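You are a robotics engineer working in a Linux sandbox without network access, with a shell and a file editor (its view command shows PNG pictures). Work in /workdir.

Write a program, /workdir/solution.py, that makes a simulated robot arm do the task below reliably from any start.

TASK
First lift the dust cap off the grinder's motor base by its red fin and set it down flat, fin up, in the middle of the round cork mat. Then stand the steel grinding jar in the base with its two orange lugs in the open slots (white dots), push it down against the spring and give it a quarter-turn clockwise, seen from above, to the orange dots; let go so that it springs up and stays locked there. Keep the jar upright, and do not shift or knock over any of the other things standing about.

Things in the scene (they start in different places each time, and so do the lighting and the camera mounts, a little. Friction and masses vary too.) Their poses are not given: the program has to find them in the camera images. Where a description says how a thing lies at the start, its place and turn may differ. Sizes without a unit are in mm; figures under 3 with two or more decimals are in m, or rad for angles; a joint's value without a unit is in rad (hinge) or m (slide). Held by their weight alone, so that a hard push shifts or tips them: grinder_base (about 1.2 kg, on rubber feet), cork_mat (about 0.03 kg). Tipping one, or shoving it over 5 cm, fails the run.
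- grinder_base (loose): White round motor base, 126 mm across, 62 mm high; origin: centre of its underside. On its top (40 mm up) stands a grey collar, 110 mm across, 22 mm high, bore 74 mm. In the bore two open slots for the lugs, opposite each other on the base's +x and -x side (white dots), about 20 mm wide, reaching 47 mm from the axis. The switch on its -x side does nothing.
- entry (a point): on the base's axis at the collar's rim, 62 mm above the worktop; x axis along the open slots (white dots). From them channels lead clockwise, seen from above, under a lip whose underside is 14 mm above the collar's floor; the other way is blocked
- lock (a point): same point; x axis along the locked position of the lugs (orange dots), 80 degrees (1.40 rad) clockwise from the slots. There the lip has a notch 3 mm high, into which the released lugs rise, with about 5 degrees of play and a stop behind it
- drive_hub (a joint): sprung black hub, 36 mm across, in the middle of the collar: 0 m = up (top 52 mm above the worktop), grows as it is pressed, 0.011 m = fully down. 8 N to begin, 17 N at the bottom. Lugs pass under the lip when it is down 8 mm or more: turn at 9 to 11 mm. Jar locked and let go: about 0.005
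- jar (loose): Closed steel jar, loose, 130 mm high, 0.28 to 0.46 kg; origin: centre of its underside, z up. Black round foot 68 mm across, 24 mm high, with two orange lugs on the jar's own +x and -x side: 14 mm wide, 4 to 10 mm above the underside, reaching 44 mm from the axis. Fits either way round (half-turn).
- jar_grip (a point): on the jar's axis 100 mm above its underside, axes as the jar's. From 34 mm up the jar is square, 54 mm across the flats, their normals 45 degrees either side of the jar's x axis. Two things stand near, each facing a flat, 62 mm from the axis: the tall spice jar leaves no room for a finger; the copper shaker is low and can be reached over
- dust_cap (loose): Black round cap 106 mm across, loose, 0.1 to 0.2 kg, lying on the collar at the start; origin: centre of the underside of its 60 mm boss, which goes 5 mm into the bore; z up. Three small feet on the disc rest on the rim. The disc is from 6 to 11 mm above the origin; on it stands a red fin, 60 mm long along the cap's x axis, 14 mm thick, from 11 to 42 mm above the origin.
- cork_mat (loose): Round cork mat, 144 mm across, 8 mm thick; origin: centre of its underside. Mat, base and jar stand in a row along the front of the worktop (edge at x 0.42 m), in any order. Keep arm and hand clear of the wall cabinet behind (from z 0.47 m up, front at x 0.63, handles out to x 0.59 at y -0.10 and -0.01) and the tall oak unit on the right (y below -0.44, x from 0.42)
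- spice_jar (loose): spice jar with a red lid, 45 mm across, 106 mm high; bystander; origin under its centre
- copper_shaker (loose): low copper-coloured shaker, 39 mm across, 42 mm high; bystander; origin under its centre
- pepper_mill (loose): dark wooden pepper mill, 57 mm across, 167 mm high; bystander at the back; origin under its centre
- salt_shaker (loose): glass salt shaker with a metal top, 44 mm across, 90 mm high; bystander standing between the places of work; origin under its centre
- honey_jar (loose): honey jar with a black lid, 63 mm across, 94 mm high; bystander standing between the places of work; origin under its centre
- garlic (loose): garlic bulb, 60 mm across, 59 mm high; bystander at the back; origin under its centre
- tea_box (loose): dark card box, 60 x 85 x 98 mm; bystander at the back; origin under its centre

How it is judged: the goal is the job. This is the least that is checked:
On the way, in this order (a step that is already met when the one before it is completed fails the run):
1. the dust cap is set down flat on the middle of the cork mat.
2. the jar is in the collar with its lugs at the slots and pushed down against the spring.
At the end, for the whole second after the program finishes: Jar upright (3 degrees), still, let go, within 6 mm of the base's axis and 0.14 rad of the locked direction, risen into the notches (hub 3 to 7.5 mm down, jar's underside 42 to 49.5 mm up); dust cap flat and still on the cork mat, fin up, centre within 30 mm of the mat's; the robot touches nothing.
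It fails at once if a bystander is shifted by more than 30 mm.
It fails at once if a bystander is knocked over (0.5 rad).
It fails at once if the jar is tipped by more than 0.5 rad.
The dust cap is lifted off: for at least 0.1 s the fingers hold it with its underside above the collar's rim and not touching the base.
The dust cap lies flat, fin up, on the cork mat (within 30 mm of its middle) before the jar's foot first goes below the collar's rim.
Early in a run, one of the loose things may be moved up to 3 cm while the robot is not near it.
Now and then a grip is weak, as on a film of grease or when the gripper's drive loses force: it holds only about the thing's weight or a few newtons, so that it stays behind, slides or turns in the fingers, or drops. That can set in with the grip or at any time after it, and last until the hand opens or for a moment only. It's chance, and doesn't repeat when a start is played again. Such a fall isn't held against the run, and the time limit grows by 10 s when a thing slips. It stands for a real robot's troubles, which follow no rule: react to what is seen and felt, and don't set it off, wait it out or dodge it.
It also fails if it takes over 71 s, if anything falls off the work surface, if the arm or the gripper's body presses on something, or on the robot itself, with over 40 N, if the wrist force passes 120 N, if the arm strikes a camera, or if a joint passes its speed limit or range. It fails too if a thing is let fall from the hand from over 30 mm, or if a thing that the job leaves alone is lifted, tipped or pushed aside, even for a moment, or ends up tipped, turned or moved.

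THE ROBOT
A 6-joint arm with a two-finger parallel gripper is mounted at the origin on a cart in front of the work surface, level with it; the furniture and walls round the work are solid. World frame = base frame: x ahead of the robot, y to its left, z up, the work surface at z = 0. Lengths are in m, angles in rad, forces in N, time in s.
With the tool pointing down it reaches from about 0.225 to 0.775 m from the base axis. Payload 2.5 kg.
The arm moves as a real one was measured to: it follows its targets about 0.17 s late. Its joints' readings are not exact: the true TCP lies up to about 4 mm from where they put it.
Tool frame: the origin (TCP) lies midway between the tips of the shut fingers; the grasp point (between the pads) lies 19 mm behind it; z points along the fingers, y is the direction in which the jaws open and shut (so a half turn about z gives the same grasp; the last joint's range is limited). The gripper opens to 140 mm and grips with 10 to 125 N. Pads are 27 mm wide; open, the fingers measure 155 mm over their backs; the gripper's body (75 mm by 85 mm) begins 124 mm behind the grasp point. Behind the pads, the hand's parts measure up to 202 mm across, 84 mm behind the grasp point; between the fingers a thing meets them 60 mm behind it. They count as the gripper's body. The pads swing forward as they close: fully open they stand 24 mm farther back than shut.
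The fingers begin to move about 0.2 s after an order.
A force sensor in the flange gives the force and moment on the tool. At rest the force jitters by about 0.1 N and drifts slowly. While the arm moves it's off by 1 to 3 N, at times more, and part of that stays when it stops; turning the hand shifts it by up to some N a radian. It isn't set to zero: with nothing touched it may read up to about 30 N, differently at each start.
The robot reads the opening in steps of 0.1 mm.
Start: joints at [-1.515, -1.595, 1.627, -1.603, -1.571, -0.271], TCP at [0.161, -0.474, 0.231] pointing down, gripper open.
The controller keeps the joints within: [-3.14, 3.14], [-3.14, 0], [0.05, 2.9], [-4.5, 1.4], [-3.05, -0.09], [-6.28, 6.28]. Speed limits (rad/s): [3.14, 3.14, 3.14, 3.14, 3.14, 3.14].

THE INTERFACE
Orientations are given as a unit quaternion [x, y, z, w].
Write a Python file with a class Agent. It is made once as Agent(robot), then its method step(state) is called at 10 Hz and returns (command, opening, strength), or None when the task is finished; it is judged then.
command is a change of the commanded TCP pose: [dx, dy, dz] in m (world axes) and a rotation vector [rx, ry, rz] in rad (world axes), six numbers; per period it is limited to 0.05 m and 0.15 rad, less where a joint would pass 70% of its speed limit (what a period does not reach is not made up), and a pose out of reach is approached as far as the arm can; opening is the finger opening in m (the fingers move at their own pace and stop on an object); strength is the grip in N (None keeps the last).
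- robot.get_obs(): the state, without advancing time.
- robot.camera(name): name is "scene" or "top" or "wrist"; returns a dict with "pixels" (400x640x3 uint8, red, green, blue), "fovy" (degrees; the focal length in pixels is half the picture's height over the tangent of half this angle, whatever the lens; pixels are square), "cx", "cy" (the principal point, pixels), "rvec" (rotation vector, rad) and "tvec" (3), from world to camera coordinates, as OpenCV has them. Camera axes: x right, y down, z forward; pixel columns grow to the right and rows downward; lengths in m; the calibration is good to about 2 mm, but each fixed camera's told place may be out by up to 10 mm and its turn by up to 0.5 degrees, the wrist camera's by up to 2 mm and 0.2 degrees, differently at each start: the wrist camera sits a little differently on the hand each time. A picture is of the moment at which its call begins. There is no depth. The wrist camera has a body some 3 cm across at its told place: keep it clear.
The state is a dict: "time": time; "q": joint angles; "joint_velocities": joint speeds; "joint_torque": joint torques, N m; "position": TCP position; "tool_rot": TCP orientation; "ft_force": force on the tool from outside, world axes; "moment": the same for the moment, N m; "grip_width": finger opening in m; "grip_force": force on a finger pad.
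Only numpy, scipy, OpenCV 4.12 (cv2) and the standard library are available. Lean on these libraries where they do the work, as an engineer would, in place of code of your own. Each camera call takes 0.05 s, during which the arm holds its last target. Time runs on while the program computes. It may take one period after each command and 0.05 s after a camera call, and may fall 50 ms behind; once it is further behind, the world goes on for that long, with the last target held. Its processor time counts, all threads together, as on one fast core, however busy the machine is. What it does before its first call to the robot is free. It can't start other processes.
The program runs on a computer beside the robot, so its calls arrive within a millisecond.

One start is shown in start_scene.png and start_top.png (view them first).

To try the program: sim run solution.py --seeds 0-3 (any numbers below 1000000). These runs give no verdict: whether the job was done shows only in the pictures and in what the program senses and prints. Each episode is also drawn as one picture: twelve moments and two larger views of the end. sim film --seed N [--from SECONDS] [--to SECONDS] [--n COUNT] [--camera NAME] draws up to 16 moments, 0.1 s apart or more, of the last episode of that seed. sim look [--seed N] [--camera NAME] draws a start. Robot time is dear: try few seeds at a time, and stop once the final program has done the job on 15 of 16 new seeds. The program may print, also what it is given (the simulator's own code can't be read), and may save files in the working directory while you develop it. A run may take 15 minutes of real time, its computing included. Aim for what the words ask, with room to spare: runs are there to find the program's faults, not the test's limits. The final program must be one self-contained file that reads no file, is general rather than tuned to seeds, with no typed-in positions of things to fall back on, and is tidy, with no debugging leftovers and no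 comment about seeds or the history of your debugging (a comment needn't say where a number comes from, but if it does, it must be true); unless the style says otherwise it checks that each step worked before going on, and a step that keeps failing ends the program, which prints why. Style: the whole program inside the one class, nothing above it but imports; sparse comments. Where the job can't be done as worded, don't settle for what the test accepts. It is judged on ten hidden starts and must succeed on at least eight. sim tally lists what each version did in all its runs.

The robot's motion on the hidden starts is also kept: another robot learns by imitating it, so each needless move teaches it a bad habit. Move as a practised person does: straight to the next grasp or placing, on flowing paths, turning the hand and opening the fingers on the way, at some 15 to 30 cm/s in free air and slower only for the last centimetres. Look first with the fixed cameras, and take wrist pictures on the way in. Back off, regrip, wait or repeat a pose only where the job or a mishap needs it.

View /workdir/start_scene.png

View /workdir/start_top.png

```bash
cd /workdir; ls -la; sim --help; sim run --help; sim look --help; sim film --help; nproc; python3 -c "import cv2,scipy,numpy;print(cv2.__version__,scipy.__version__,numpy.__version__)"
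```

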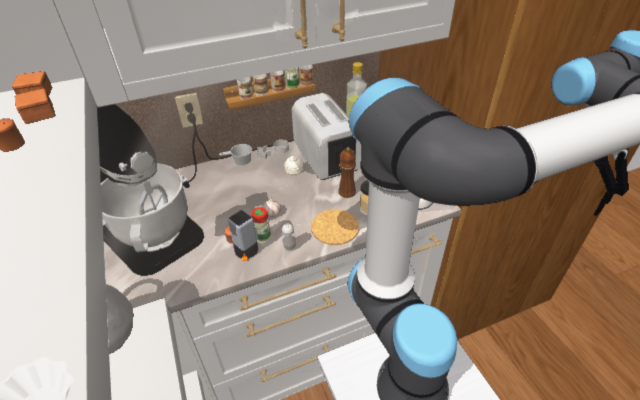

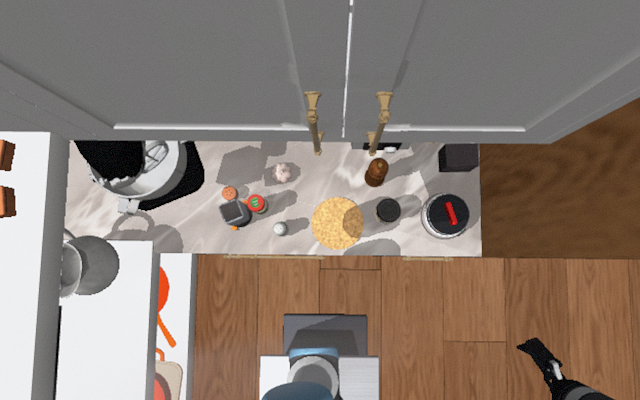

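```text
total 724
drwxr-xr-x  3 agent agent   4096 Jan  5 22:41 .
drwxr-xr-x 23 root  root    4096 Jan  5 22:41 ..
drwxr-xr-x  2 agent agent   4096 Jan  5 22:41 pics
-rw-r--r--  1 agent agent 323979 Jan  1  1970 start_scene.png
-rw-r--r--  1 agent agent 399841 Jan  1  1970 start_top.png
usage: sim [-h] {run,look,film,tally} ...

positional arguments:
  {run,look,film,tally}

options:
  -h, --help            show this help message and exit
usage: sim run [-h] [--seeds SEEDS] [--film] program

positional arguments:
  program

options:
  -h, --help     show this help message and exit
  --seeds SEEDS
  --film
usage: sim look [-h] [--seed SEED] [--camera CAMERA]

options:
  -h, --help       show this help message and exit
  --seed SEED
  --camera CAMERA
usage: sim film [-h] [--seed SEED] [--from START] [--to STOP] [--n N]
                [--camera CAMERA]

options:
  -h, --help       show this help message and exit
  --seed SEED
  --from START
  --to STOP
  --n N
  --camera CAMERA
4
4.12.0 1.16.1 2.3.5
```

```bash
cd /workdir; mkdir -p d; cat > cap0.py <<'E'
import numpy as np, pickle, time,os
class Agent:
    def __init__(s,r): s.r=r
    def step(s,st):
        o={n:s.r.camera(n) for n in('scene','top','wrist')}
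        o['st']=st
        k=len([f for f in os.listdir('d') if f.startswith('s')])
        pickle.dump(o,open('d/s%d.pkl'%int(abs(st['ft_force'][0])*1e5),'wb'))
        print(st)
        for n in('scene','top','wrist'): print(n,{k:v for k,v in o[n].items() if k!='pixels'})
        return None
E
time sim run cap0.py --seeds 0-7; ls d pics
```

```text
seed 0: ran (1.45 s)
  peaks (forces smoothed over 0.04 s; joint_speed as a share of its limit): {'wrist_N': 0.04, 'joint_speed': 0.0}
  printed:
    {'time': 0.0, 'q': array([-1.5153  , -1.5945  ,  1.6272  , -1.6035  , -1.5708  , -0.271308]), 'joint_velocities': array([ 0.00018025, -0.00028512, -0.00062035, -0.00108618, -0.00050023,
           -0.00024736]), 'joint_torque': array([ 3.21077719e-02, -2.26632369e+01, -2.37006259e+01, -2.68054246e+00,
           -1.64576334e-02,  1.60833436e-02]), 'position': array([ 0.16051233, -0.47354434,  0.23119886]), 'tool_rot': array([ 8.12717090e-01, -5.82658503e-01, -2.79725458e-07,  2.58224157e-06]), 'ft_force': array([ 3.23529288,  5.62669748, -9.38698347]), 'moment': array([ 0.18789308, -0.02253156,  0.05254447]), 'grip_force': 0.0, 'grip_width': 0.14003000000000002}
    scene {'fovy': 49.95356253408179, 'cx': 320.574283252537, 'cy': 195.7135657411453, 'rvec': array([ 1.39121691, -2.08060617,  0.90695224]), 'tvec': array([0.17207595, 0.40983814, 0.91880145])}
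    top {'fovy': 42.36857633518954, 'cx': 327.1155179701762, 'cy': 197.9321728585983, 'rvec': array([ 2.15657195, -2.15677527,  0.13865175]), 'tvec': array([-0.00428232,  0.59476406,  1.32745331])}
    wrist {'fovy': 57.36106639034771, 'cx': 319.4861445087624, 'cy': 202.52222744332008, 'rvec': array([-0.50287821,  3.05042888,  0.32144576]), 'tvec': array([0.02066063, 0.46154063, 0.56220379])}
seed 1: ran (1.45 s)
  peaks (forces smoothed over 0.04 s; joint_speed as a share of its limit): {'wrist_N': 0.04, 'joint_speed': 0.0}
  printed:
    {'time': 0.0, 'q': array([-1.5153  , -1.5945  ,  1.6272  , -1.6035  , -1.5708  , -0.271296]), 'joint_velocities': array([-3.60065239e-04,  9.57677721e-05, -5.05112951e-04, -7.93510171e-04,
            1.00331286e-03,  4.34399064e-04]), 'joint_torque': array([  0.0407883 , -22.71572806, -23.68081388,  -2.67459778,
             0.02777643,   0.03734827]), 'position': array([ 0.16051233, -0.47354434,  0.23119886]), 'tool_rot': array([ 8.12713594e-01, -5.82663380e-01, -2.79709964e-07,  2.58224325e-06]), 'ft_force': array([ 0.67448199, -5.78585158, -2.43194005]), 'moment': array([0.02309557, 0.00610536, 0.01241161]), 'grip_force': 0.0, 'grip_width': 0.14003000000000002}
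    scene {'fovy': 49.95356253408179, 'cx': 320.574283252537, 'cy': 195.7135657411453, 'rvec': array([ 1.43632032, -2.0386162 ,  0.91515373]), 'tvec': array([0.19685306, 0.43121192, 0.90299675])}
    top {'fovy': 42.36857633518954, 'cx': 327.1155179701762, 'cy': 197.9321728585983, 'rvec': array([ 2.14947346, -2.19064847,  0.11460853]), 'tvec': array([-0.00609732,  0.5566846 ,  1.33434535])}
    wrist {'fovy': 57.36106639034771, 'cx': 319.4861445087624, 'cy': 202.52222744332008, 'rvec': array([-0.50287821,  3.05042888,  0.32144576]), 'tvec': array([0.02066324, 0.46154082, 0.56220413])}
seed 2: ran (1.45 s)
  peaks (forces smoothed over 0.04 s; joint_speed as a share of its limit): {'wrist_N': 0.04, 'joint_speed': 0.0}
  printed:
    {'time': 0.0, 'q': array([-1.5153  , -1.5945  ,  1.6272  , -1.6035  , -1.5708  , -0.271296]), 'joint_velocities': array([-0.0004575 , -0.00039207,  0.00065898, -0.00047908,  0.00062471,
           -0.00082189]), 'joint_torque': array([ 3.22515740e-02, -2.27510132e+01, -2.37021902e+01, -2.68134046e+00,
           -1.28254236e-02, -2.87630418e-02]), 'position': array([ 0.16051233, -0.47354434,  0.23119886]), 'tool_rot': array([ 8.12713594e-01, -5.82663380e-01, -2.79709964e-07,  2.58224325e-06]), 'ft_force': array([-0.24718302, -1.8580106 , -8.16789626]), 'moment': array([ 0.04324275, -0.12183936,  0.02813849]), 'grip_force': 0.0, 'grip_width': 0.14003000000000002}
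    scene {'fovy': 49.95356253408179, 'cx': 320.574283252537, 'cy': 195.7135657411453, 'rvec': array([ 1.43557734, -2.05203497,  0.91518729]), 'tvec': array([0.16626352, 0.41706452, 0.92431198])}
    top {'fovy': 42.36857633518954, 'cx': 327.1155179701762, 'cy': 197.9321728585983, 'rvec': array([ 2.12123811, -2.18662326,  0.12873931]), 'tvec': array([0.0021559 , 0.58071212, 1.35590436])}
    wrist {'fovy': 57.36106639034771, 'cx': 319.4861445087624, 'cy': 202.52222744332008, 'rvec': array([-0.50287821,  3.05042888,  0.32144576]), 'tvec': array([0.02066484, 0.4615389 , 0.56220469])}
seed 3: ran (1.45 s)
  peaks (forces smoothed over 0.04 s; joint_speed as a share of its limit): {'wrist_N': 0.04, 'joint_speed': 0.0}
  printed:
    {'time': 0.0, 'q': array([-1.5153  , -1.5945  ,  1.6272  , -1.6035  , -1.5708  , -0.271296]), 'joint_velocities': array([-5.86177622e-04,  3.48424397e-04,  2.47614829e-04, -3.23544900e-04,
           -3.08151681e-06, -6.38399817e-04]), 'joint_torque': array([-1.25174857e-03, -2.28102957e+01, -2.37112083e+01, -2.63643135e+00,
            6.06404780e-03, -5.66892112e-03]), 'position': array([ 0.16051233, -0.47354434,  0.23119886]), 'tool_rot': array([ 8.12713594e-01, -5.82663380e-01, -2.79709964e-07,  2.58224325e-06]), 'ft_force': array([2.78405881, 0.27309826, 0.81528253]), 'moment': array([-0.01278989, -0.03482131,  0.03040538]), 'grip_force': 0.0, 'grip_width': 0.14003000000000002}
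    scene {'fovy': 49.95356253408179, 'cx': 320.574283252537, 'cy': 195.7135657411453, 'rvec': array([ 1.47695896, -2.02269567,  0.92825706]), 'tvec': array([0.17231569, 0.43562366, 0.91948094])}
    top {'fovy': 42.36857633518954, 'cx': 327.1155179701762, 'cy': 197.9321728585983, 'rvec': array([ 2.1509107 , -2.17772724,  0.11784196]), 'tvec': array([-0.013199  ,  0.57404603,  1.35701478])}
    wrist {'fovy': 57.36106639034771, 'cx': 319.4861445087624, 'cy': 202.52222744332008, 'rvec': array([-0.50287821,  3.05042888,  0.32144576]), 'tvec': array([0.02066173, 0.46154079, 0.56220392])}
seed 4: ran (1.45 s)
  peaks (forces smoothed over 0.04 s; joint_speed as a share of its limit): {'wrist_N': 0.04, 'joint_speed': 0.0}
  printed:
    {'time': 0.0, 'q': array([-1.5153  , -1.5945  ,  1.6272  , -1.6035  , -1.5708  , -0.271296]), 'joint_velocities': array([-2.95860206e-04,  1.43054290e-04, -6.01368180e-05, -1.10975929e-03,
           -2.09356267e-04, -6.14988788e-05]), 'joint_torque': array([ 2.52705826e-02, -2.27820717e+01, -2.37113876e+01, -2.66546630e+00,
           -4.86242688e-02, -2.18334859e-02]), 'position': array([ 0.16051233, -0.47354434,  0.23119886]), 'tool_rot': array([ 8.12713594e-01, -5.82663380e-01, -2.79709964e-07,  2.58224325e-06]), 'ft_force': array([-7.25130486, -0.86510088, -2.04475632]), 'moment': array([-0.03828848,  0.1976625 ,  0.07173044]), 'grip_force': 0.0, 'grip_width': 0.14003000000000002}
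    scene {'fovy': 49.95356253408179, 'cx': 320.574283252537, 'cy': 195.7135657411453, 'rvec': array([ 1.44207618, -2.0644397 ,  0.91777282]), 'tvec': array([0.18181501, 0.42931017, 0.93683778])}
    top {'fovy': 42.36857633518954, 'cx': 327.1155179701762, 'cy': 197.9321728585983, 'rvec': array([ 2.1195067 , -2.19527971,  0.1460968 ]), 'tvec': array([-0.00440014,  0.59412191,  1.31368088])}
    wrist {'fovy': 57.36106639034771, 'cx': 319.4861445087624, 'cy': 202.52222744332008, 'rvec': array([-0.50287821,  3.05042888,  0.32144576]), 'tvec': array([0.0206639 , 0.46154118, 0.56220417])}
seed 5: ran (1.45 s)
  peaks (forces smoothed over 0.04 s; joint_speed as a share of its limit): {'wrist_N': 0.04, 'joint_speed': 0.0}
  printed:
    {'time': 0.0, 'q': array([-1.5153  , -1.5945  ,  1.6272  , -1.6035  , -1.5708  , -0.271296]), 'joint_velocities': array([ 1.84999610e-06,  7.82646992e-04, -2.18820883e-04, -1.45836949e-03,
            3.92084653e-04, -2.59644700e-04]), 'joint_torque': array([ 2.92300726e-02, -2.28554373e+01, -2.37514817e+01, -2.64701638e+00,
           -5.93679695e-02,  1.87077402e-02]), 'position': array([ 0.16051233, -0.47354434,  0.23119886]), 'tool_rot': array([ 8.12713594e-01, -5.82663380e-01, -2.79709964e-07,  2.58224325e-06]), 'ft_force': array([ 1.04149899, -6.52858758, -1.36551408]), 'moment': array([-0.4607775 , -0.03669291, -0.19040021]), 'grip_force': 0.0, 'grip_width': 0.14003000000000002}
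    scene {'fovy': 49.95356253408179, 'cx': 320.574283252537, 'cy': 195.7135657411453, 'rvec': array([ 1.41601712, -2.03014925,  0.93881343]), 'tvec': array([0.20038762, 0.44303603, 0.90412845])}
    top {'fovy': 42.36857633518954, 'cx': 327.1155179701762, 'cy': 197.9321728585983, 'rvec': array([ 2.12844214, -2.17657254,  0.14917001]), 'tvec': array([-0.00731628,  0.58273529,  1.34398143])}
    wrist {'fovy': 57.36106639034771, 'cx': 319.4861445087624, 'cy': 202.52222744332008, 'rvec': array([-0.50287821,  3.05042888,  0.32144576]), 'tvec': array([0.02066308, 0.4615389 , 0.56220443])}
seed 6: ran (1.45 s)
  peaks (forces smoothed over 0.04 s; joint_speed as a share of its limit): {'wrist_N': 0.04, 'joint_speed': 0.0}
  printed:
    {'time': 0.0, 'q': array([-1.5153  , -1.5945  ,  1.6272  , -1.6035  , -1.5708  , -0.271296]), 'joint_velocities': array([-6.32857500e-04,  6.31685180e-04,  2.19668512e-04, -1.17145276e-03,
           -9.90439060e-05, -3.20733434e-06]), 'joint_torque': array([ 1.28231624e-02, -2.27862967e+01, -2.37048387e+01, -2.62795366e+00,
            2.54842426e-02,  1.79711054e-02]), 'position': array([ 0.16051233, -0.47354434,  0.23119886]), 'tool_rot': array([ 8.12713594e-01, -5.82663380e-01, -2.79709964e-07,  2.58224325e-06]), 'ft_force': array([-2.69288078,  7.67546917,  0.80551399]), 'moment': array([ 0.23654387,  0.0966382 , -0.22073845]), 'grip_force': 0.0, 'grip_width': 0.14003000000000002}
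    scene {'fovy': 49.95356253408179, 'cx': 320.574283252537, 'cy': 195.7135657411453, 'rvec': array([ 1.40326974, -2.0630009 ,  0.91579807]), 'tvec': array([0.20780802, 0.44254789, 0.92546824])}
    top {'fovy': 42.36857633518954, 'cx': 327.1155179701762, 'cy': 197.9321728585983, 'rvec': array([ 2.18520999, -2.13051188,  0.12992898]), 'tvec': array([-0.04236727,  0.56934504,  1.35506466])}
    wrist {'fovy': 57.36106639034771, 'cx': 319.4861445087624, 'cy': 202.52222744332008, 'rvec': array([-0.50287821,  3.05042888,  0.32144576]), 'tvec': array([0.02066277, 0.46154109, 0.56220402])}
seed 7: ran (1.45 s)
  peaks (forces smoothed over 0.04 s; joint_speed as a share of its limit): {'wrist_N': 0.04, 'joint_speed': 0.0}
  printed:
    {'time': 0.0, 'q': array([-1.5153  , -1.5945  ,  1.6272  , -1.6035  , -1.5708  , -0.271296]), 'joint_velocities': array([-5.22038496e-04, -1.24527860e-05,  2.03390351e-04, -6.90624685e-04,
            7.99158051e-04, -6.99007769e-04]), 'joint_torque': array([  0.02423117, -22.74116509, -23.73728384,  -2.58977854,
            -0.04349759,  -0.05559698]), 'position': array([ 0.16051233, -0.47354434,  0.23119886]), 'tool_rot': array([ 8.12713594e-01, -5.82663380e-01, -2.79709964e-07,  2.58224325e-06]), 'ft_force': array([ 1.6501317 , -5.3553993 ,  0.52264966]), 'moment': array([-0.11548161, -0.04785067, -0.06010142]), 'grip_force': 0.0, 'grip_width': 0.14003000000000002}
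    scene {'fovy': 49.95356253408179, 'cx': 320.574283252537, 'cy': 195.7135657411453, 'rvec': array([ 1.40185537, -2.03631732,  0.94213432]), 'tvec': array([0.17299132, 0.43076219, 0.91209602])}
    top {'fovy': 42.36857633518954, 'cx': 327.1155179701762, 'cy': 197.9321728585983, 'rvec': array([ 2.16172318, -2.18895224,  0.15204004]), 'tvec': array([-0.03404556,  0.57102947,  1.32556711])}
    wrist {'fovy': 57.36106639034771, 'cx': 319.4861445087624, 'cy': 202.52222744332008, 'rvec': array([-0.50287821,  3.05042888,  0.32144576]), 'tvec': array([0.02066574, 0.4615426 , 0.5622042 ])}
8 run
d:
s104149.pkl
s165013.pkl
s24718.pkl
s269288.pkl
s278405.pkl
s323529.pkl
s67448.pkl
s725130.pkl

pics:

real	0m16.205s
user	0m0.030s
sys	0m0.000s
```

```bash
cd /workdir; i=0; for k in 323529 67448 24718 278405 725130 104149 269288 165013; do mv d/s$k.pkl d/start$i.pkl; i=$((i+1)); done; cat > v0.py <<'E'
import pickle,cv2,numpy as np
from scipy.spatial.transform import Rotation as R
T=[];S=[]
for i in range(8):
    o=pickle.load(open(f'd/start{i}.pkl','rb'))
    T.append(cv2.resize(o['top']['pixels'][135:275,180:500],None,fx=3,fy=3,interpolation=cv2.INTER_CUBIC))
    S.append(cv2.resize(o['scene']['pixels'][140:290,170:490],None,fx=3,fy=3,interpolation=cv2.INTER_CUBIC))
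for n,L in(('T',T),('S',S)):
    cv2.imwrite(f'd/{n}.png',np.vstack([np.hstack(L[i:i+2]) for i in range(0,8,2)])[...,::-1])
for n in('scene','top','wrist'):
    Rc=R.from_rotvec(o[n]['rvec']).as_matrix();c=-Rc.T@o[n]['tvec'];print(n,c)
Rt=R.from_quat(o['st']['tool_rot']).as_matrix()
print(Rt,Rt.T@(c-o['st']['position']),Rt.T@Rc.T)
cv2.imwrite('d/w.png',o['wrist']['pixels'][...,::-1])
E
python3 v0.py
```

View /workdir/d/T.png

View /workdir/d/S.png

View /workdir/d/w.png

```text
scene [-0.3394932   0.30103379  0.9173463 ]
top [ 0.41730946 -0.00446436  1.38209797]
wrist [ 0.2016971  -0.53194215  0.45373785]
[[ 3.21006772e-01 -9.47076899e-01 -3.46380534e-06]
 [-9.47076899e-01 -3.21006772e-01 -3.87129488e-06]
 [ 2.55450898e-06  4.52320189e-06 -1.00000000e+00]] [ 0.06852837 -0.02025804 -0.2225389 ] [[-1.01098390e-04 -9.78060596e-01 -2.08320570e-01]
 [ 9.99999706e-01  5.93768293e-05 -7.64074797e-04]
 [ 7.59680866e-04 -2.08320586e-01  9.78060303e-01]]
```

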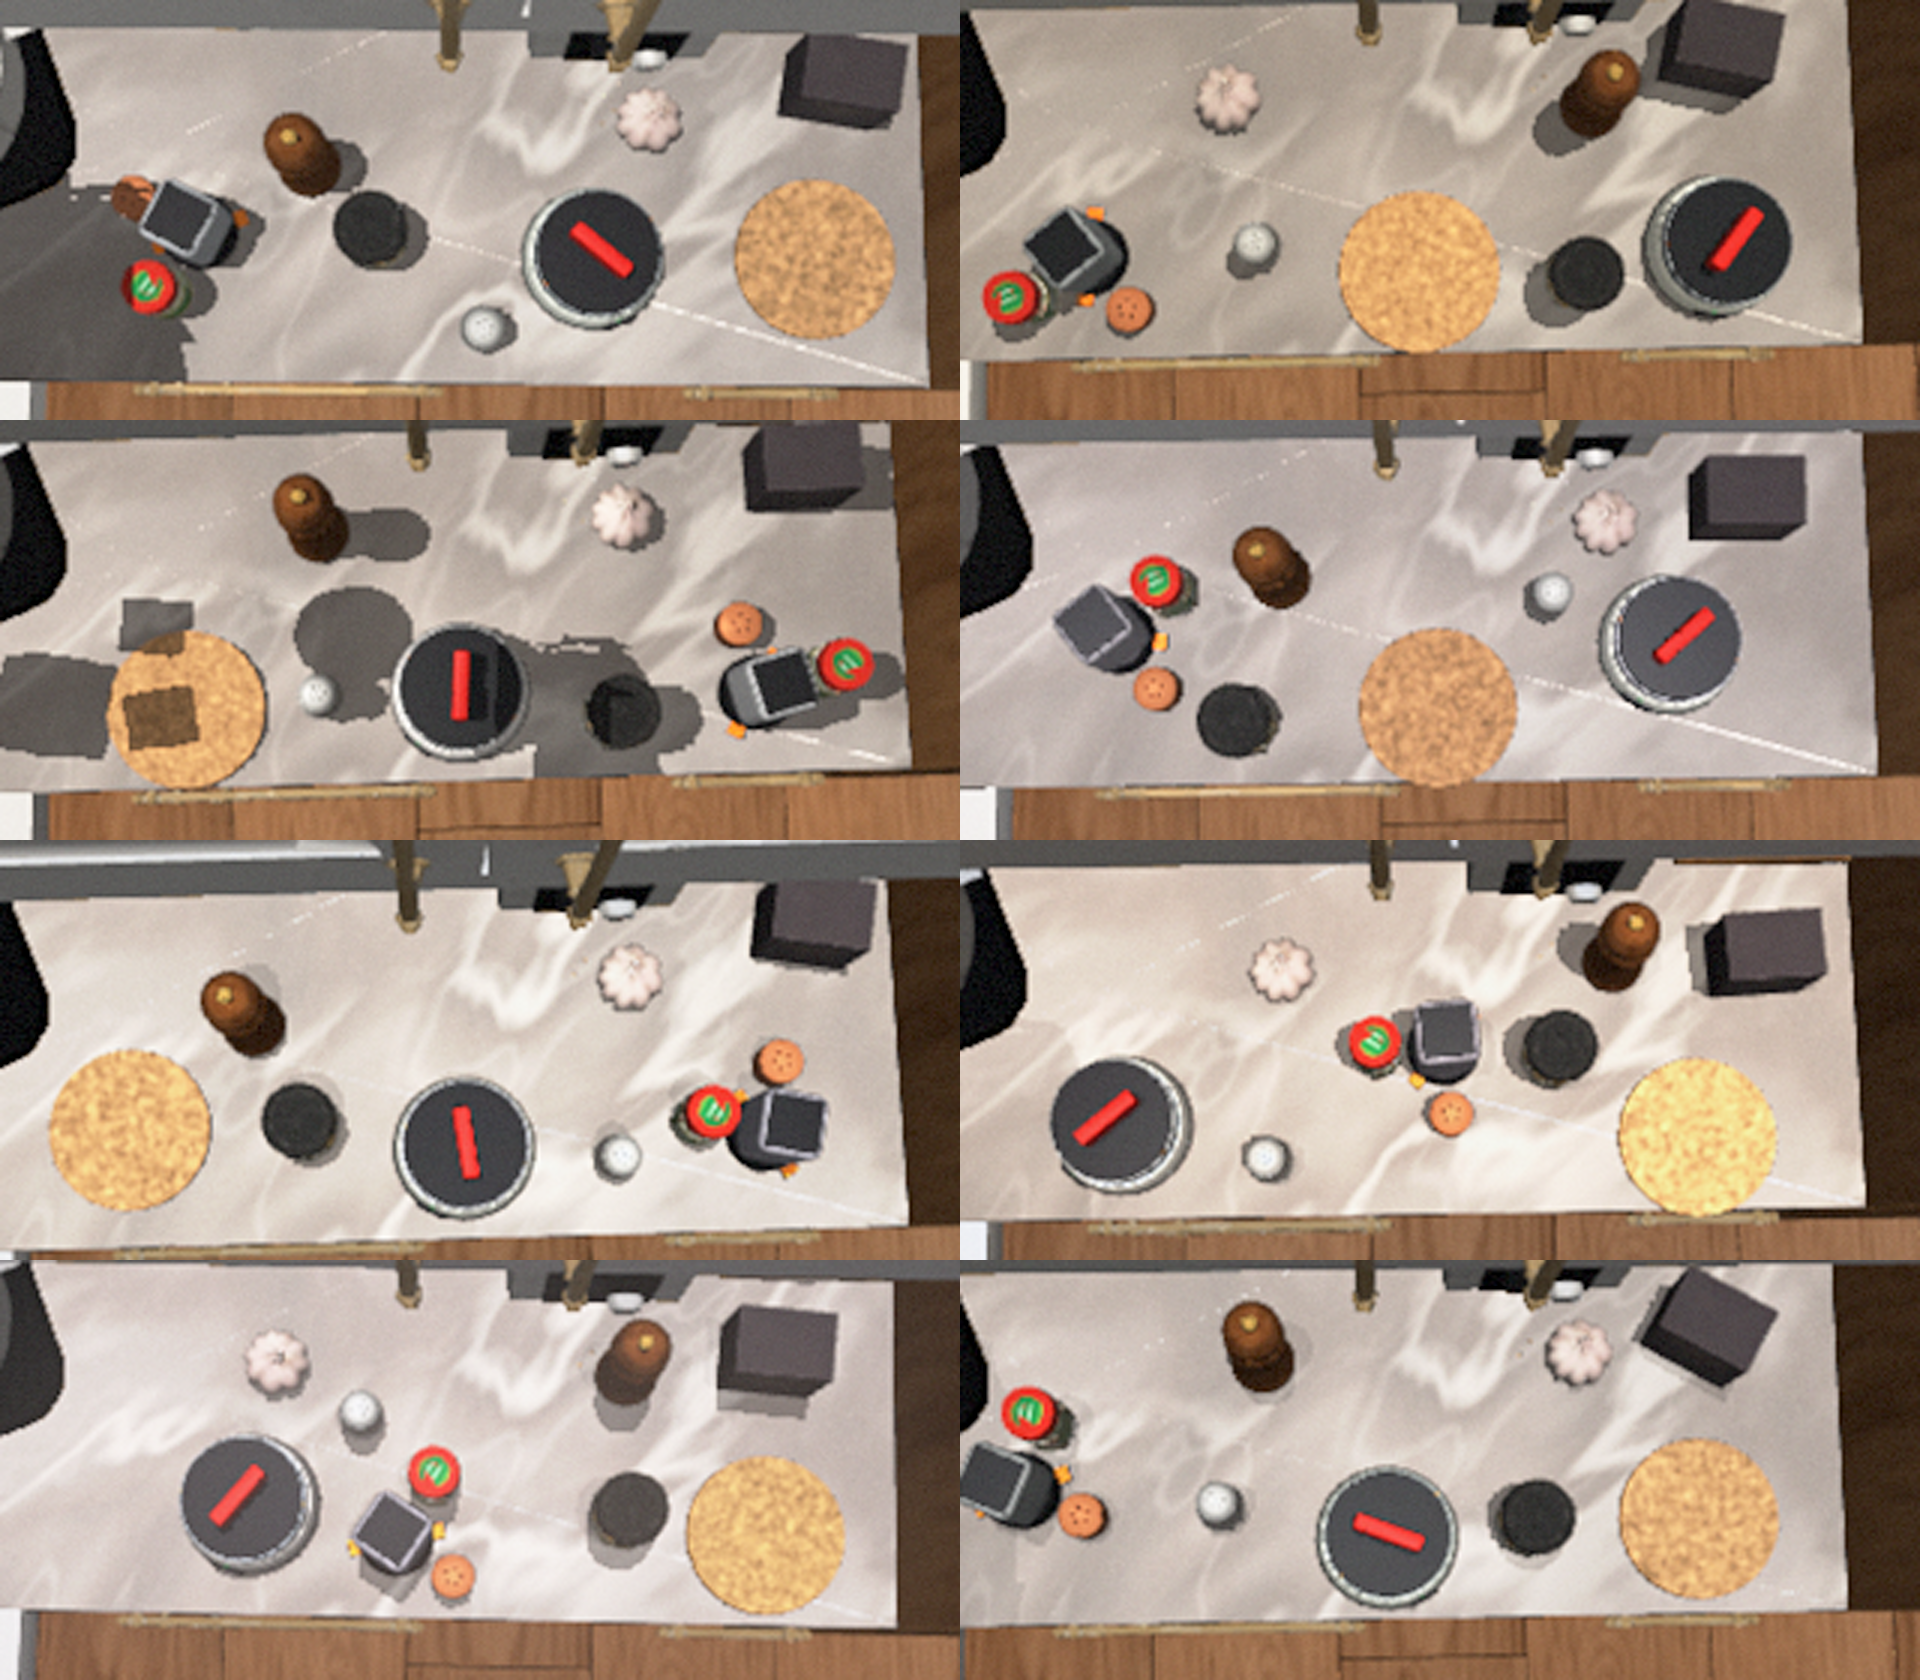

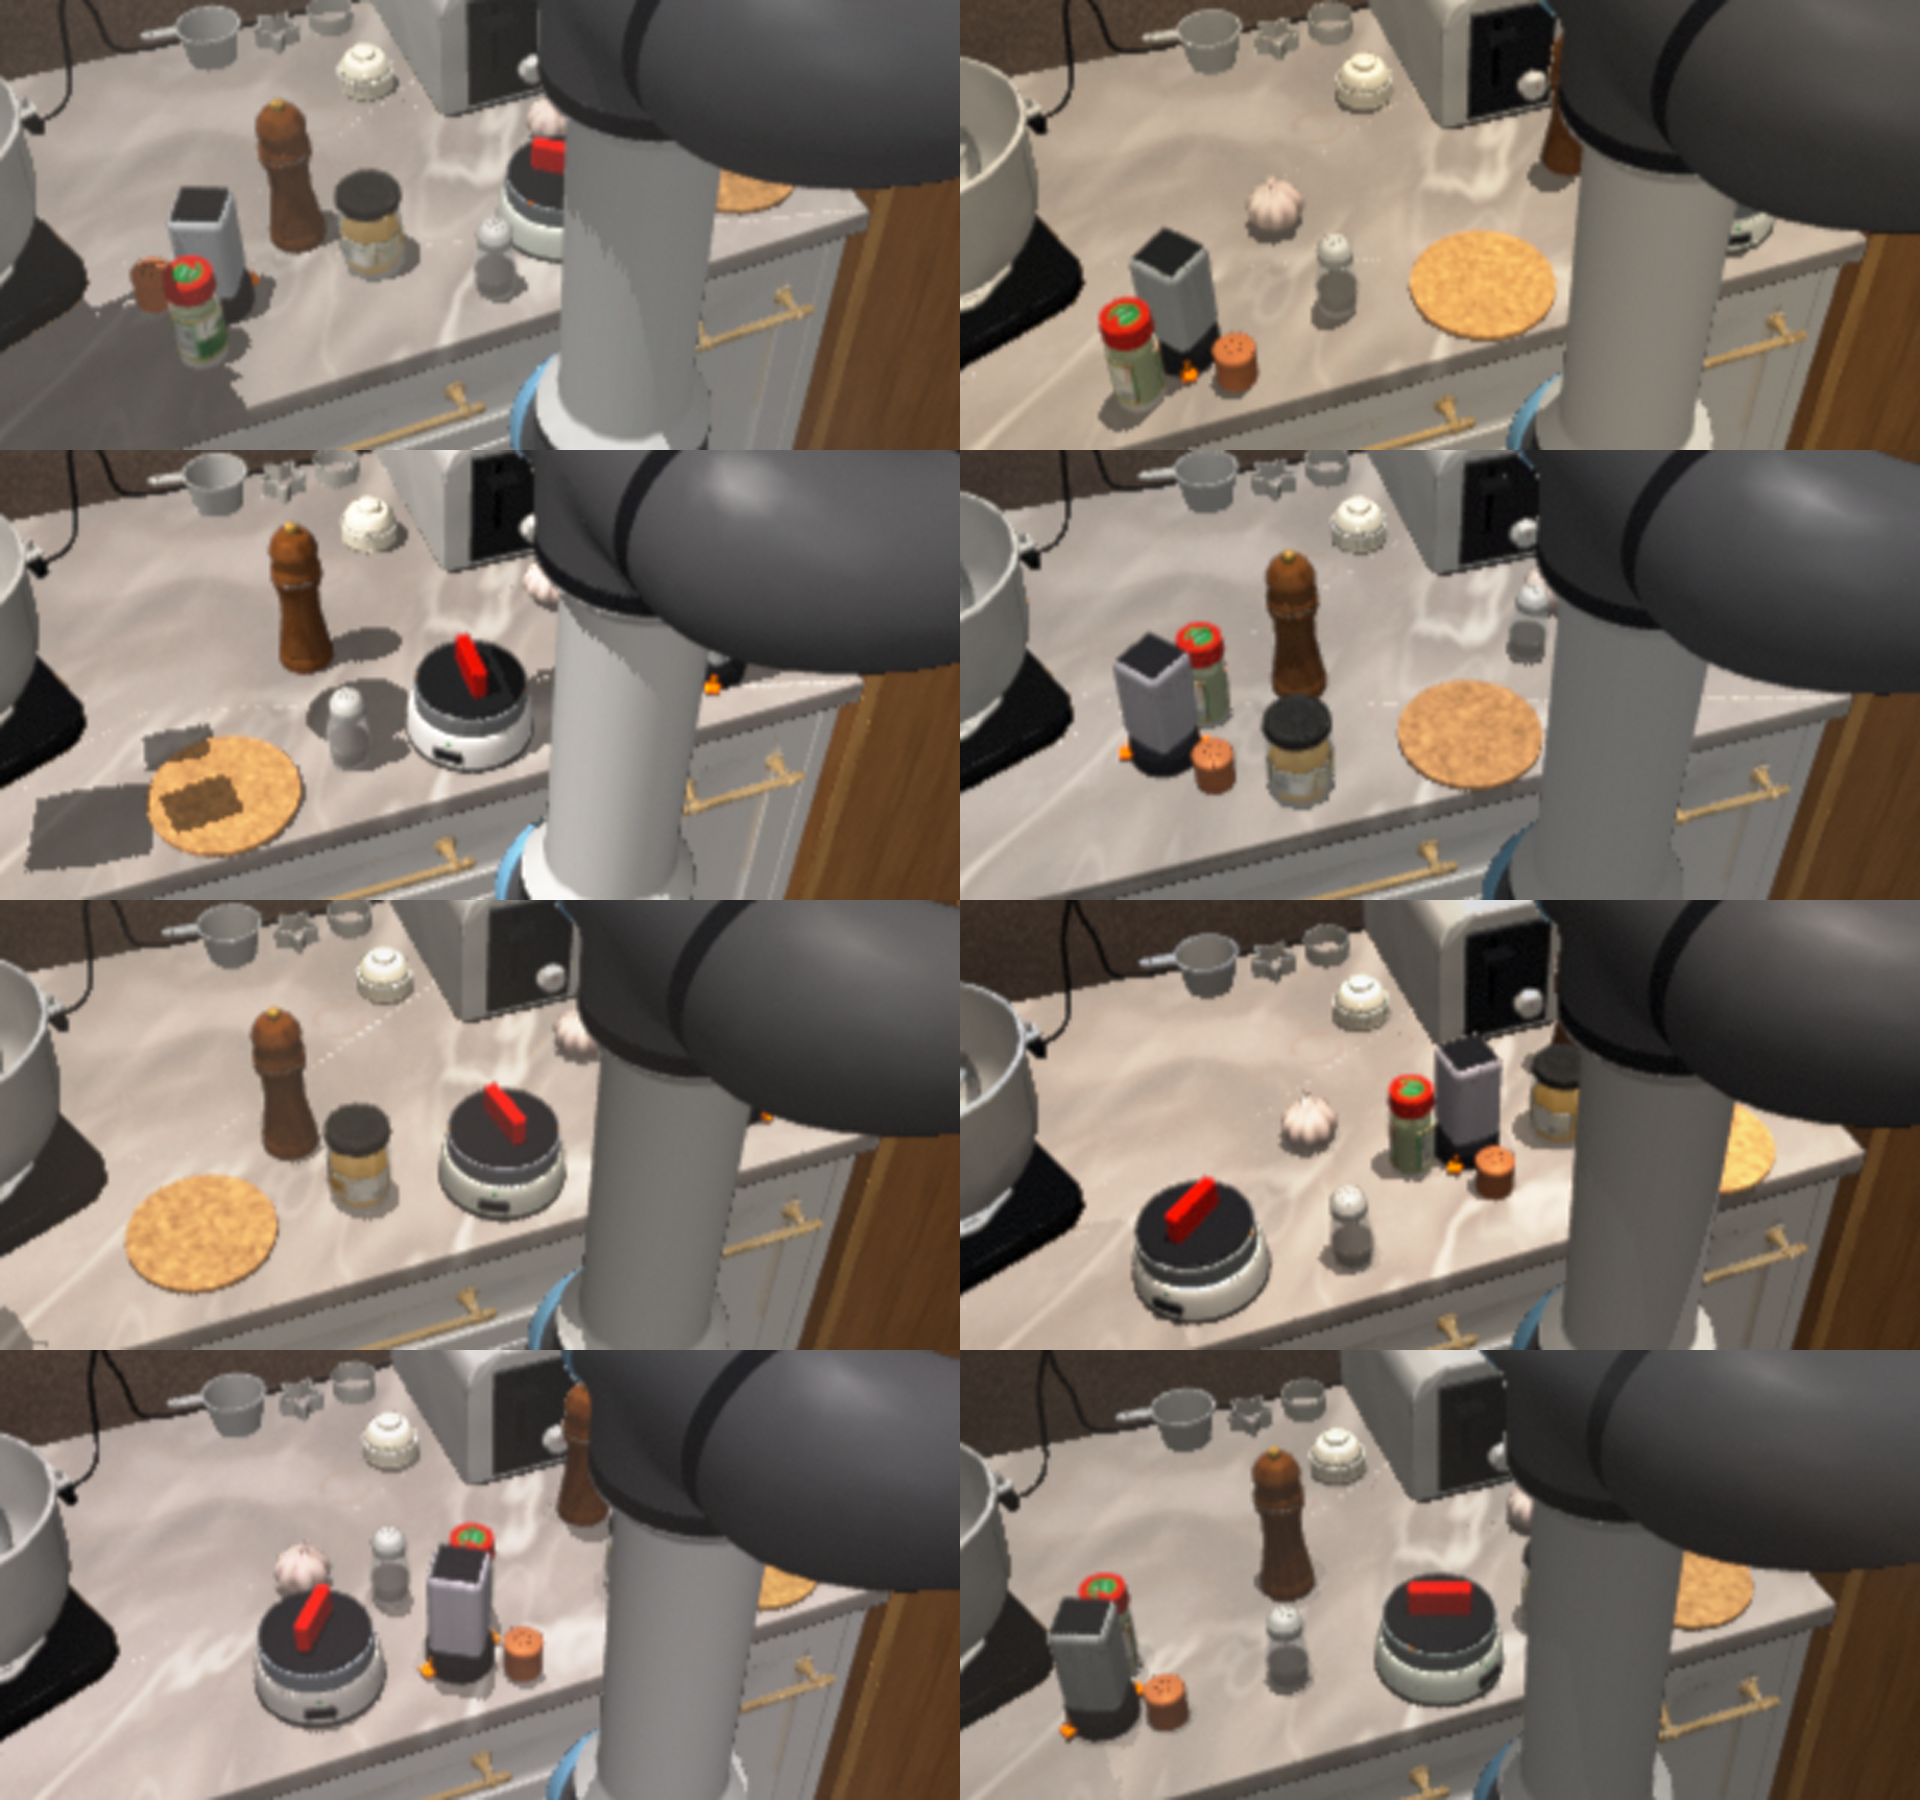

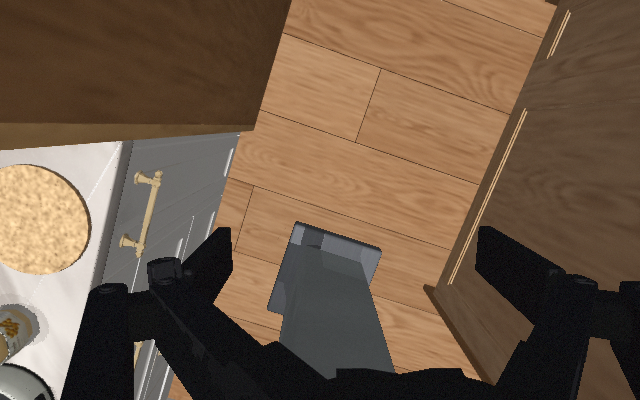

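```bash
cd /workdir; cat > v1.py <<'E'
import pickle,cv2,numpy as np
from scipy.spatial.transform import Rotation as R
def ortho(c,z,x0,y0,nx,ny,s):
    f=200/np.tan(np.radians(c['fovy']/2));K=np.array([[f,0,c['cx']],[0,f,c['cy']],[0,0,1]])
    P=K@np.c_[R.from_rotvec(c['rvec']).as_matrix(),c['tvec']]
    H=P@np.array([[0,s,x0],[s,0,y0],[0,0,z],[0,0,1]])
    return cv2.warpPerspective(c['pixels'],H,(ny,nx),flags=cv2.INTER_LINEAR|cv2.WARP_INVERSE_MAP)
if __name__=='__main__':
  L=[]
  for i in range(8):
    o=pickle.load(open(f'd/start{i}.pkl','rb'))
    for z,name in((0.1,'red'),(0.008,'cork')):
        im=ortho(o['top'],z,0.40,-0.46,150,460,0.002)
        h=cv2.cvtColor(im,cv2.COLOR_RGB2HSV)
        m=(((h[...,0]<5)|(h[...,0]>172))&(h[...,1]>140)&(h[...,2]>60)) if name=='red' else ((h[...,0]>6)&(h[...,0]<30)&(h[...,1]>75)&(h[...,2]>60))
        n,lab,stt,cen=cv2.connectedComponentsWithStats(m.astype(np.uint8))
        for k in range(1,n):
            if stt[k,4]>15: print(i,name,stt[k,4],np.round([0.4+cen[k,1]*.002,-.46+cen[k,0]*.002],3),np.percentile(h[lab==k],[10,50,90],axis=0).T.tolist())
    L.append(ortho(o['top'],.13,0.40,-0.46,200,920,0.001))
  cv2.imwrite('d/T.png',np.vstack([np.hstack(L[i:i+2]) for i in range(0,8,2)])[...,::-1])
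E
python3 v1.py
```

View /workdir/d/T.png

```text
0 red 238 [0.506 0.239] [[1.0, 2.0, 3.0], [168.0, 203.0, 210.0], [104.0, 205.5, 234.0]]
0 red 280 [ 0.536 -0.137] [[0.0, 1.0, 1.0], [173.0, 200.0, 210.0], [111.80000000000001, 224.0, 248.0]]
0 cork 6788 [ 0.447 -0.138] [[12.0, 13.0, 17.0], [103.0, 134.0, 150.0], [83.0, 151.0, 171.0]]
0 cork 4055 [ 0.536 -0.338] [[14.0, 15.0, 15.0], [119.0, 123.0, 125.0], [188.0, 207.0, 223.0]]
0 cork 56 [0.512 0.26 ] [[7.5, 12.5, 23.5], [134.0, 165.0, 186.5], [95.0, 175.5, 202.5]]
0 cork 29 [0.545 0.251] [[9.8, 11.0, 13.0], [90.0, 145.0, 214.0], [102.0, 130.0, 148.6]]
0 cork 59 [0.573 0.177] [[11.0, 12.0, 13.0], [102.0, 178.0, 209.0], [89.6, 126.0, 156.0]]
0 cork 297 [0.593 0.275] [[10.0, 10.0, 11.0], [111.2, 149.0, 155.0], [98.6, 108.0, 199.80000000000007]]
0 cork 685 [0.636 0.129] [[11.0, 12.0, 14.0], [139.8, 167.0, 178.0], [66.0, 105.0, 132.0]]
1 red 247 [0.465 0.309] [[1.0, 2.0, 3.0], [167.2, 209.0, 215.0], [129.2, 211.0, 223.0]]
1 red 284 [ 0.503 -0.292] [[1.0, 1.0, 2.0], [188.0, 207.0, 217.0], [91.6, 222.0, 247.0]]
1 cork 8191 [ 0.458 -0.101] [[13.0, 15.0, 17.0], [110.0, 135.0, 150.0], [65.0, 188.0, 237.0]]
1 cork 364 [0.457 0.227] [[10.0, 10.0, 11.0], [112.0, 159.0, 163.0], [122.9, 203.0, 220.0]]
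1 cork 24 [0.461 0.308] [[7.300000000000001, 10.5, 14.0], [80.6, 92.0, 127.5], [83.10000000000001, 114.0, 141.39999999999998]]
1 cork 54 [0.471 0.336] [[9.0, 13.5, 24.0], [139.6, 166.5, 188.0], [127.0, 163.5, 186.10000000000002]]
1 cork 58 [0.466 0.266] [[11.0, 12.0, 14.0], [109.10000000000001, 184.0, 213.0], [94.9, 183.5, 247.20000000000002]]
1 cork 56 [0.543 0.258] [[10.5, 12.5, 15.0], [99.5, 169.0, 212.0], [139.5, 223.0, 254.0]]
1 cork 221 [ 0.634 -0.442] [[13.0, 14.0, 15.0], [139.0, 151.0, 165.0], [61.0, 63.0, 65.0]]
1 cork 571 [ 0.655 -0.207] [[11.0, 12.0, 14.0], [124.0, 174.0, 186.0], [71.0, 106.0, 130.0]]
1 cork 120 [ 0.671 -0.447] [[12.0, 13.0, 15.0], [141.9, 150.0, 159.10000000000002], [61.0, 62.0, 64.0]]
1 cork 37 [ 0.695 -0.143] [[17.0, 18.0, 18.0], [83.6, 114.0, 123.19999999999999], [117.8, 130.0, 150.4]]
1 cork 36 [0.695 0.01 ] [[17.0, 18.0, 18.0], [79.5, 105.0, 115.5], [127.5, 138.0, 158.5]]
2 red 245 [ 0.508 -0.029] [[0.0, 1.0, 1.0], [173.0, 193.0, 209.0], [110.4, 226.0, 248.0]]
2 red 261 [ 0.514 -0.356] [[1.0, 2.0, 3.0], [170.0, 207.0, 213.0], [147.0, 214.0, 228.0]]
2 cork 11595 [ 0.467 -0.013] [[12.0, 14.0, 16.0], [109.0, 132.0, 152.0], [90.0, 160.0, 232.0]]
2 cork 63 [ 0.467 -0.279] [[11.0, 14.0, 17.0], [91.2, 185.0, 215.0], [123.0, 232.0, 255.0]]
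2 cork 55 [ 0.523 -0.383] [[8.0, 13.0, 20.0], [143.0, 168.0, 189.0], [144.4, 170.0, 194.6]]
2 cork 376 [ 0.562 -0.286] [[10.0, 10.0, 11.0], [119.0, 154.0, 158.0], [119.5, 205.0, 235.5]]
2 cork 444 [0.676 0.116] [[11.0, 12.0, 14.0], [146.3, 173.0, 185.0], [67.0, 108.0, 148.39999999999998]]
3 red 237 [ 0.542 -0.26 ] [[0.0, 1.0, 1.0], [165.6, 195.0, 209.0], [141.2, 234.0, 248.0]]
3 red 223 [0.592 0.188] [[1.0, 2.0, 3.0], [170.2, 204.0, 211.8], [137.0, 226.0, 240.0]]
3 cork 8902 [ 0.459 -0.099] [[12.0, 13.0, 15.0], [102.0, 124.0, 141.0], [113.10000000000002, 179.0, 223.0]]
3 cork 351 [0.507 0.204] [[9.0, 10.0, 11.0], [115.0, 149.0, 154.0], [123.0, 221.0, 235.0]]
3 cork 58 [0.551 0.201] [[11.0, 15.0, 20.0], [94.0, 177.0, 197.0], [142.9, 247.0, 255.0]]
3 cork 63 [0.586 0.089] [[9.2, 12.0, 14.0], [87.0, 157.0, 178.8], [62.0, 67.0, 89.4]]
3 cork 62 [0.608 0.206] [[8.0, 12.5, 24.9], [125.2, 162.5, 187.0], [150.2, 178.5, 216.1]]
3 cork 638 [0.625 0.106] [[11.0, 12.0, 13.300000000000068], [146.0, 167.0, 178.0], [71.0, 104.0, 137.0]]
4 red 224 [ 0.491 -0.041] [[0.0, 1.0, 1.0], [174.0, 186.5, 201.0], [163.4, 246.0, 249.0]]
4 red 232 [ 0.509 -0.245] [[1.0, 2.0, 3.0], [179.1, 205.0, 211.0], [147.5, 242.0, 250.0]]
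4 cork 3100 [ 0.422 -0.126] [[12.0, 13.5, 18.0], [92.0, 127.0, 150.0], [63.0, 145.0, 169.0]]
4 cork 3963 [0.518 0.254] [[15.0, 17.0, 19.0], [110.0, 121.0, 126.0], [223.0, 237.0, 245.0]]
4 cork 41 [ 0.463 -0.327] [[10.0, 13.0, 17.0], [103.0, 167.0, 210.0], [132.0, 202.0, 230.0]]
4 cork 60 [ 0.516 -0.264] [[8.0, 14.0, 23.1], [134.9, 167.5, 189.0], [166.4, 200.0, 228.2]]
4 cork 34 [ 0.529 -0.289] [[11.0, 16.0, 17.7], [96.7, 186.0, 201.7], [170.6, 234.0, 247.0]]
4 cork 369 [ 0.558 -0.324] [[10.0, 11.0, 12.0], [113.4, 148.0, 156.0], [94.80000000000001, 234.0, 245.0]]
4 cork 622 [0.628 0.162] [[11.0, 12.0, 14.0], [145.0, 176.0, 186.0], [69.0, 115.0, 156.0]]
4 cork 95 [ 0.63  -0.448] [[12.0, 14.0, 15.0], [138.0, 148.0, 159.0], [61.0, 62.0, 64.0]]
4 cork 52 [ 0.693 -0.152] [[17.0, 18.0, 19.0], [91.0, 99.5, 109.9], [81.2, 136.0, 154.9]]
4 cork 43 [0.694 0.002] [[18.0, 18.0, 19.0], [80.6, 93.0, 102.0], [108.0, 152.0, 165.8]]
5 red 278 [0.505 0.233] [[0.0, 1.0, 2.0], [170.7, 192.0, 211.3], [93.10000000000001, 228.0, 248.0]]
5 red 227 [0.563 0.004] [[2.0, 2.0, 3.0], [162.6, 205.0, 211.4], [175.0, 243.0, 249.0]]
5 cork 7496 [ 0.448 -0.163] [[12.0, 18.0, 24.0], [91.0, 110.0, 128.0], [134.0, 237.0, 246.0]]
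5 cork 333 [ 0.509 -0.062] [[10.0, 12.0, 14.0], [115.0, 147.0, 156.0], [178.0, 238.0, 246.0]]
5 cork 53 [ 0.541 -0.033] [[14.0, 18.0, 22.0], [86.4, 167.0, 184.0], [131.6, 226.0, 248.60000000000002]]
5 cork 62 [0.577 0.006] [[8.0, 13.5, 25.9], [138.0, 169.5, 189.9], [170.2, 202.5, 236.7]]
5 cork 623 [ 0.669 -0.233] [[11.0, 12.0, 13.0], [142.2, 178.0, 187.0], [72.0, 115.0, 159.80000000000007]]
6 red 220 [0.519 0.146] [[1.0, 1.0, 1.0], [154.9, 166.0, 173.0], [178.60000000000002, 244.5, 248.0]]
6 red 196 [ 0.541 -0.021] [[1.0, 2.0, 3.0], [153.0, 177.0, 181.0], [208.0, 246.0, 249.0]]
6 cork 5125 [ 0.446 -0.169] [[11.0, 12.0, 16.0], [93.0, 116.0, 126.0], [75.0, 149.0, 168.0]]
6 cork 4057 [ 0.503 -0.323] [[16.0, 17.0, 19.0], [111.0, 117.0, 121.0], [220.0, 232.0, 241.0]]
6 cork 313 [ 0.459 -0.04 ] [[9.0, 11.0, 13.0], [114.2, 134.0, 140.0], [209.2, 237.0, 245.0]]
6 cork 35 [0.481 0.051] [[15.0, 20.0, 23.0], [92.2, 133.0, 166.6], [195.4, 227.0, 248.0]]
6 cork 49 [ 0.5   -0.025] [[15.0, 20.0, 23.200000000000003], [90.4, 146.0, 161.0], [168.6, 222.0, 250.0]]
6 cork 54 [ 0.554 -0.02 ] [[7.0, 13.0, 23.400000000000006], [112.6, 141.0, 163.7], [180.9, 211.0, 234.0]]
6 cork 30 [ 0.625 -0.191] [[7.9, 10.0, 12.0], [76.0, 79.0, 82.1], [79.9, 83.0, 86.1]]
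6 cork 649 [ 0.669 -0.207] [[9.0, 11.0, 12.0], [84.8, 123.0, 142.0], [86.0, 119.0, 156.0]]
7 red 235 [ 0.495 -0.026] [[0.0, 1.0, 1.0], [171.0, 183.0, 197.6], [156.4, 243.0, 250.0]]
7 red 231 [0.596 0.269] [[1.0, 2.0, 3.0], [174.0, 208.0, 215.0], [126.0, 233.0, 244.0]]
7 cork 4750 [ 0.411 -0.072] [[12.0, 13.0, 17.0], [100.0, 131.0, 139.0], [134.0, 152.0, 167.0]]
7 cork 4034 [ 0.509 -0.306] [[15.0, 16.0, 17.0], [113.0, 119.0, 124.0], [213.0, 229.0, 240.0]]
7 cork 353 [0.518 0.243] [[10.0, 11.0, 11.0], [114.2, 151.0, 158.0], [135.2, 226.0, 238.0]]
7 cork 59 [0.555 0.261] [[13.0, 16.0, 18.0], [107.0, 188.0, 203.0], [120.2, 216.0, 251.0]]
7 cork 60 [0.612 0.294] [[7.9, 12.5, 21.1], [140.9, 177.0, 192.2], [146.9, 192.0, 221.1]]
7 cork 22 [0.633 0.071] [[11.0, 12.0, 13.900000000000002], [92.7, 134.0, 176.4], [62.0, 70.0, 74.80000000000001]]
7 cork 529 [0.678 0.091] [[11.0, 12.0, 15.0], [151.0, 176.0, 187.0], [69.80000000000001, 106.0, 145.0]]
```

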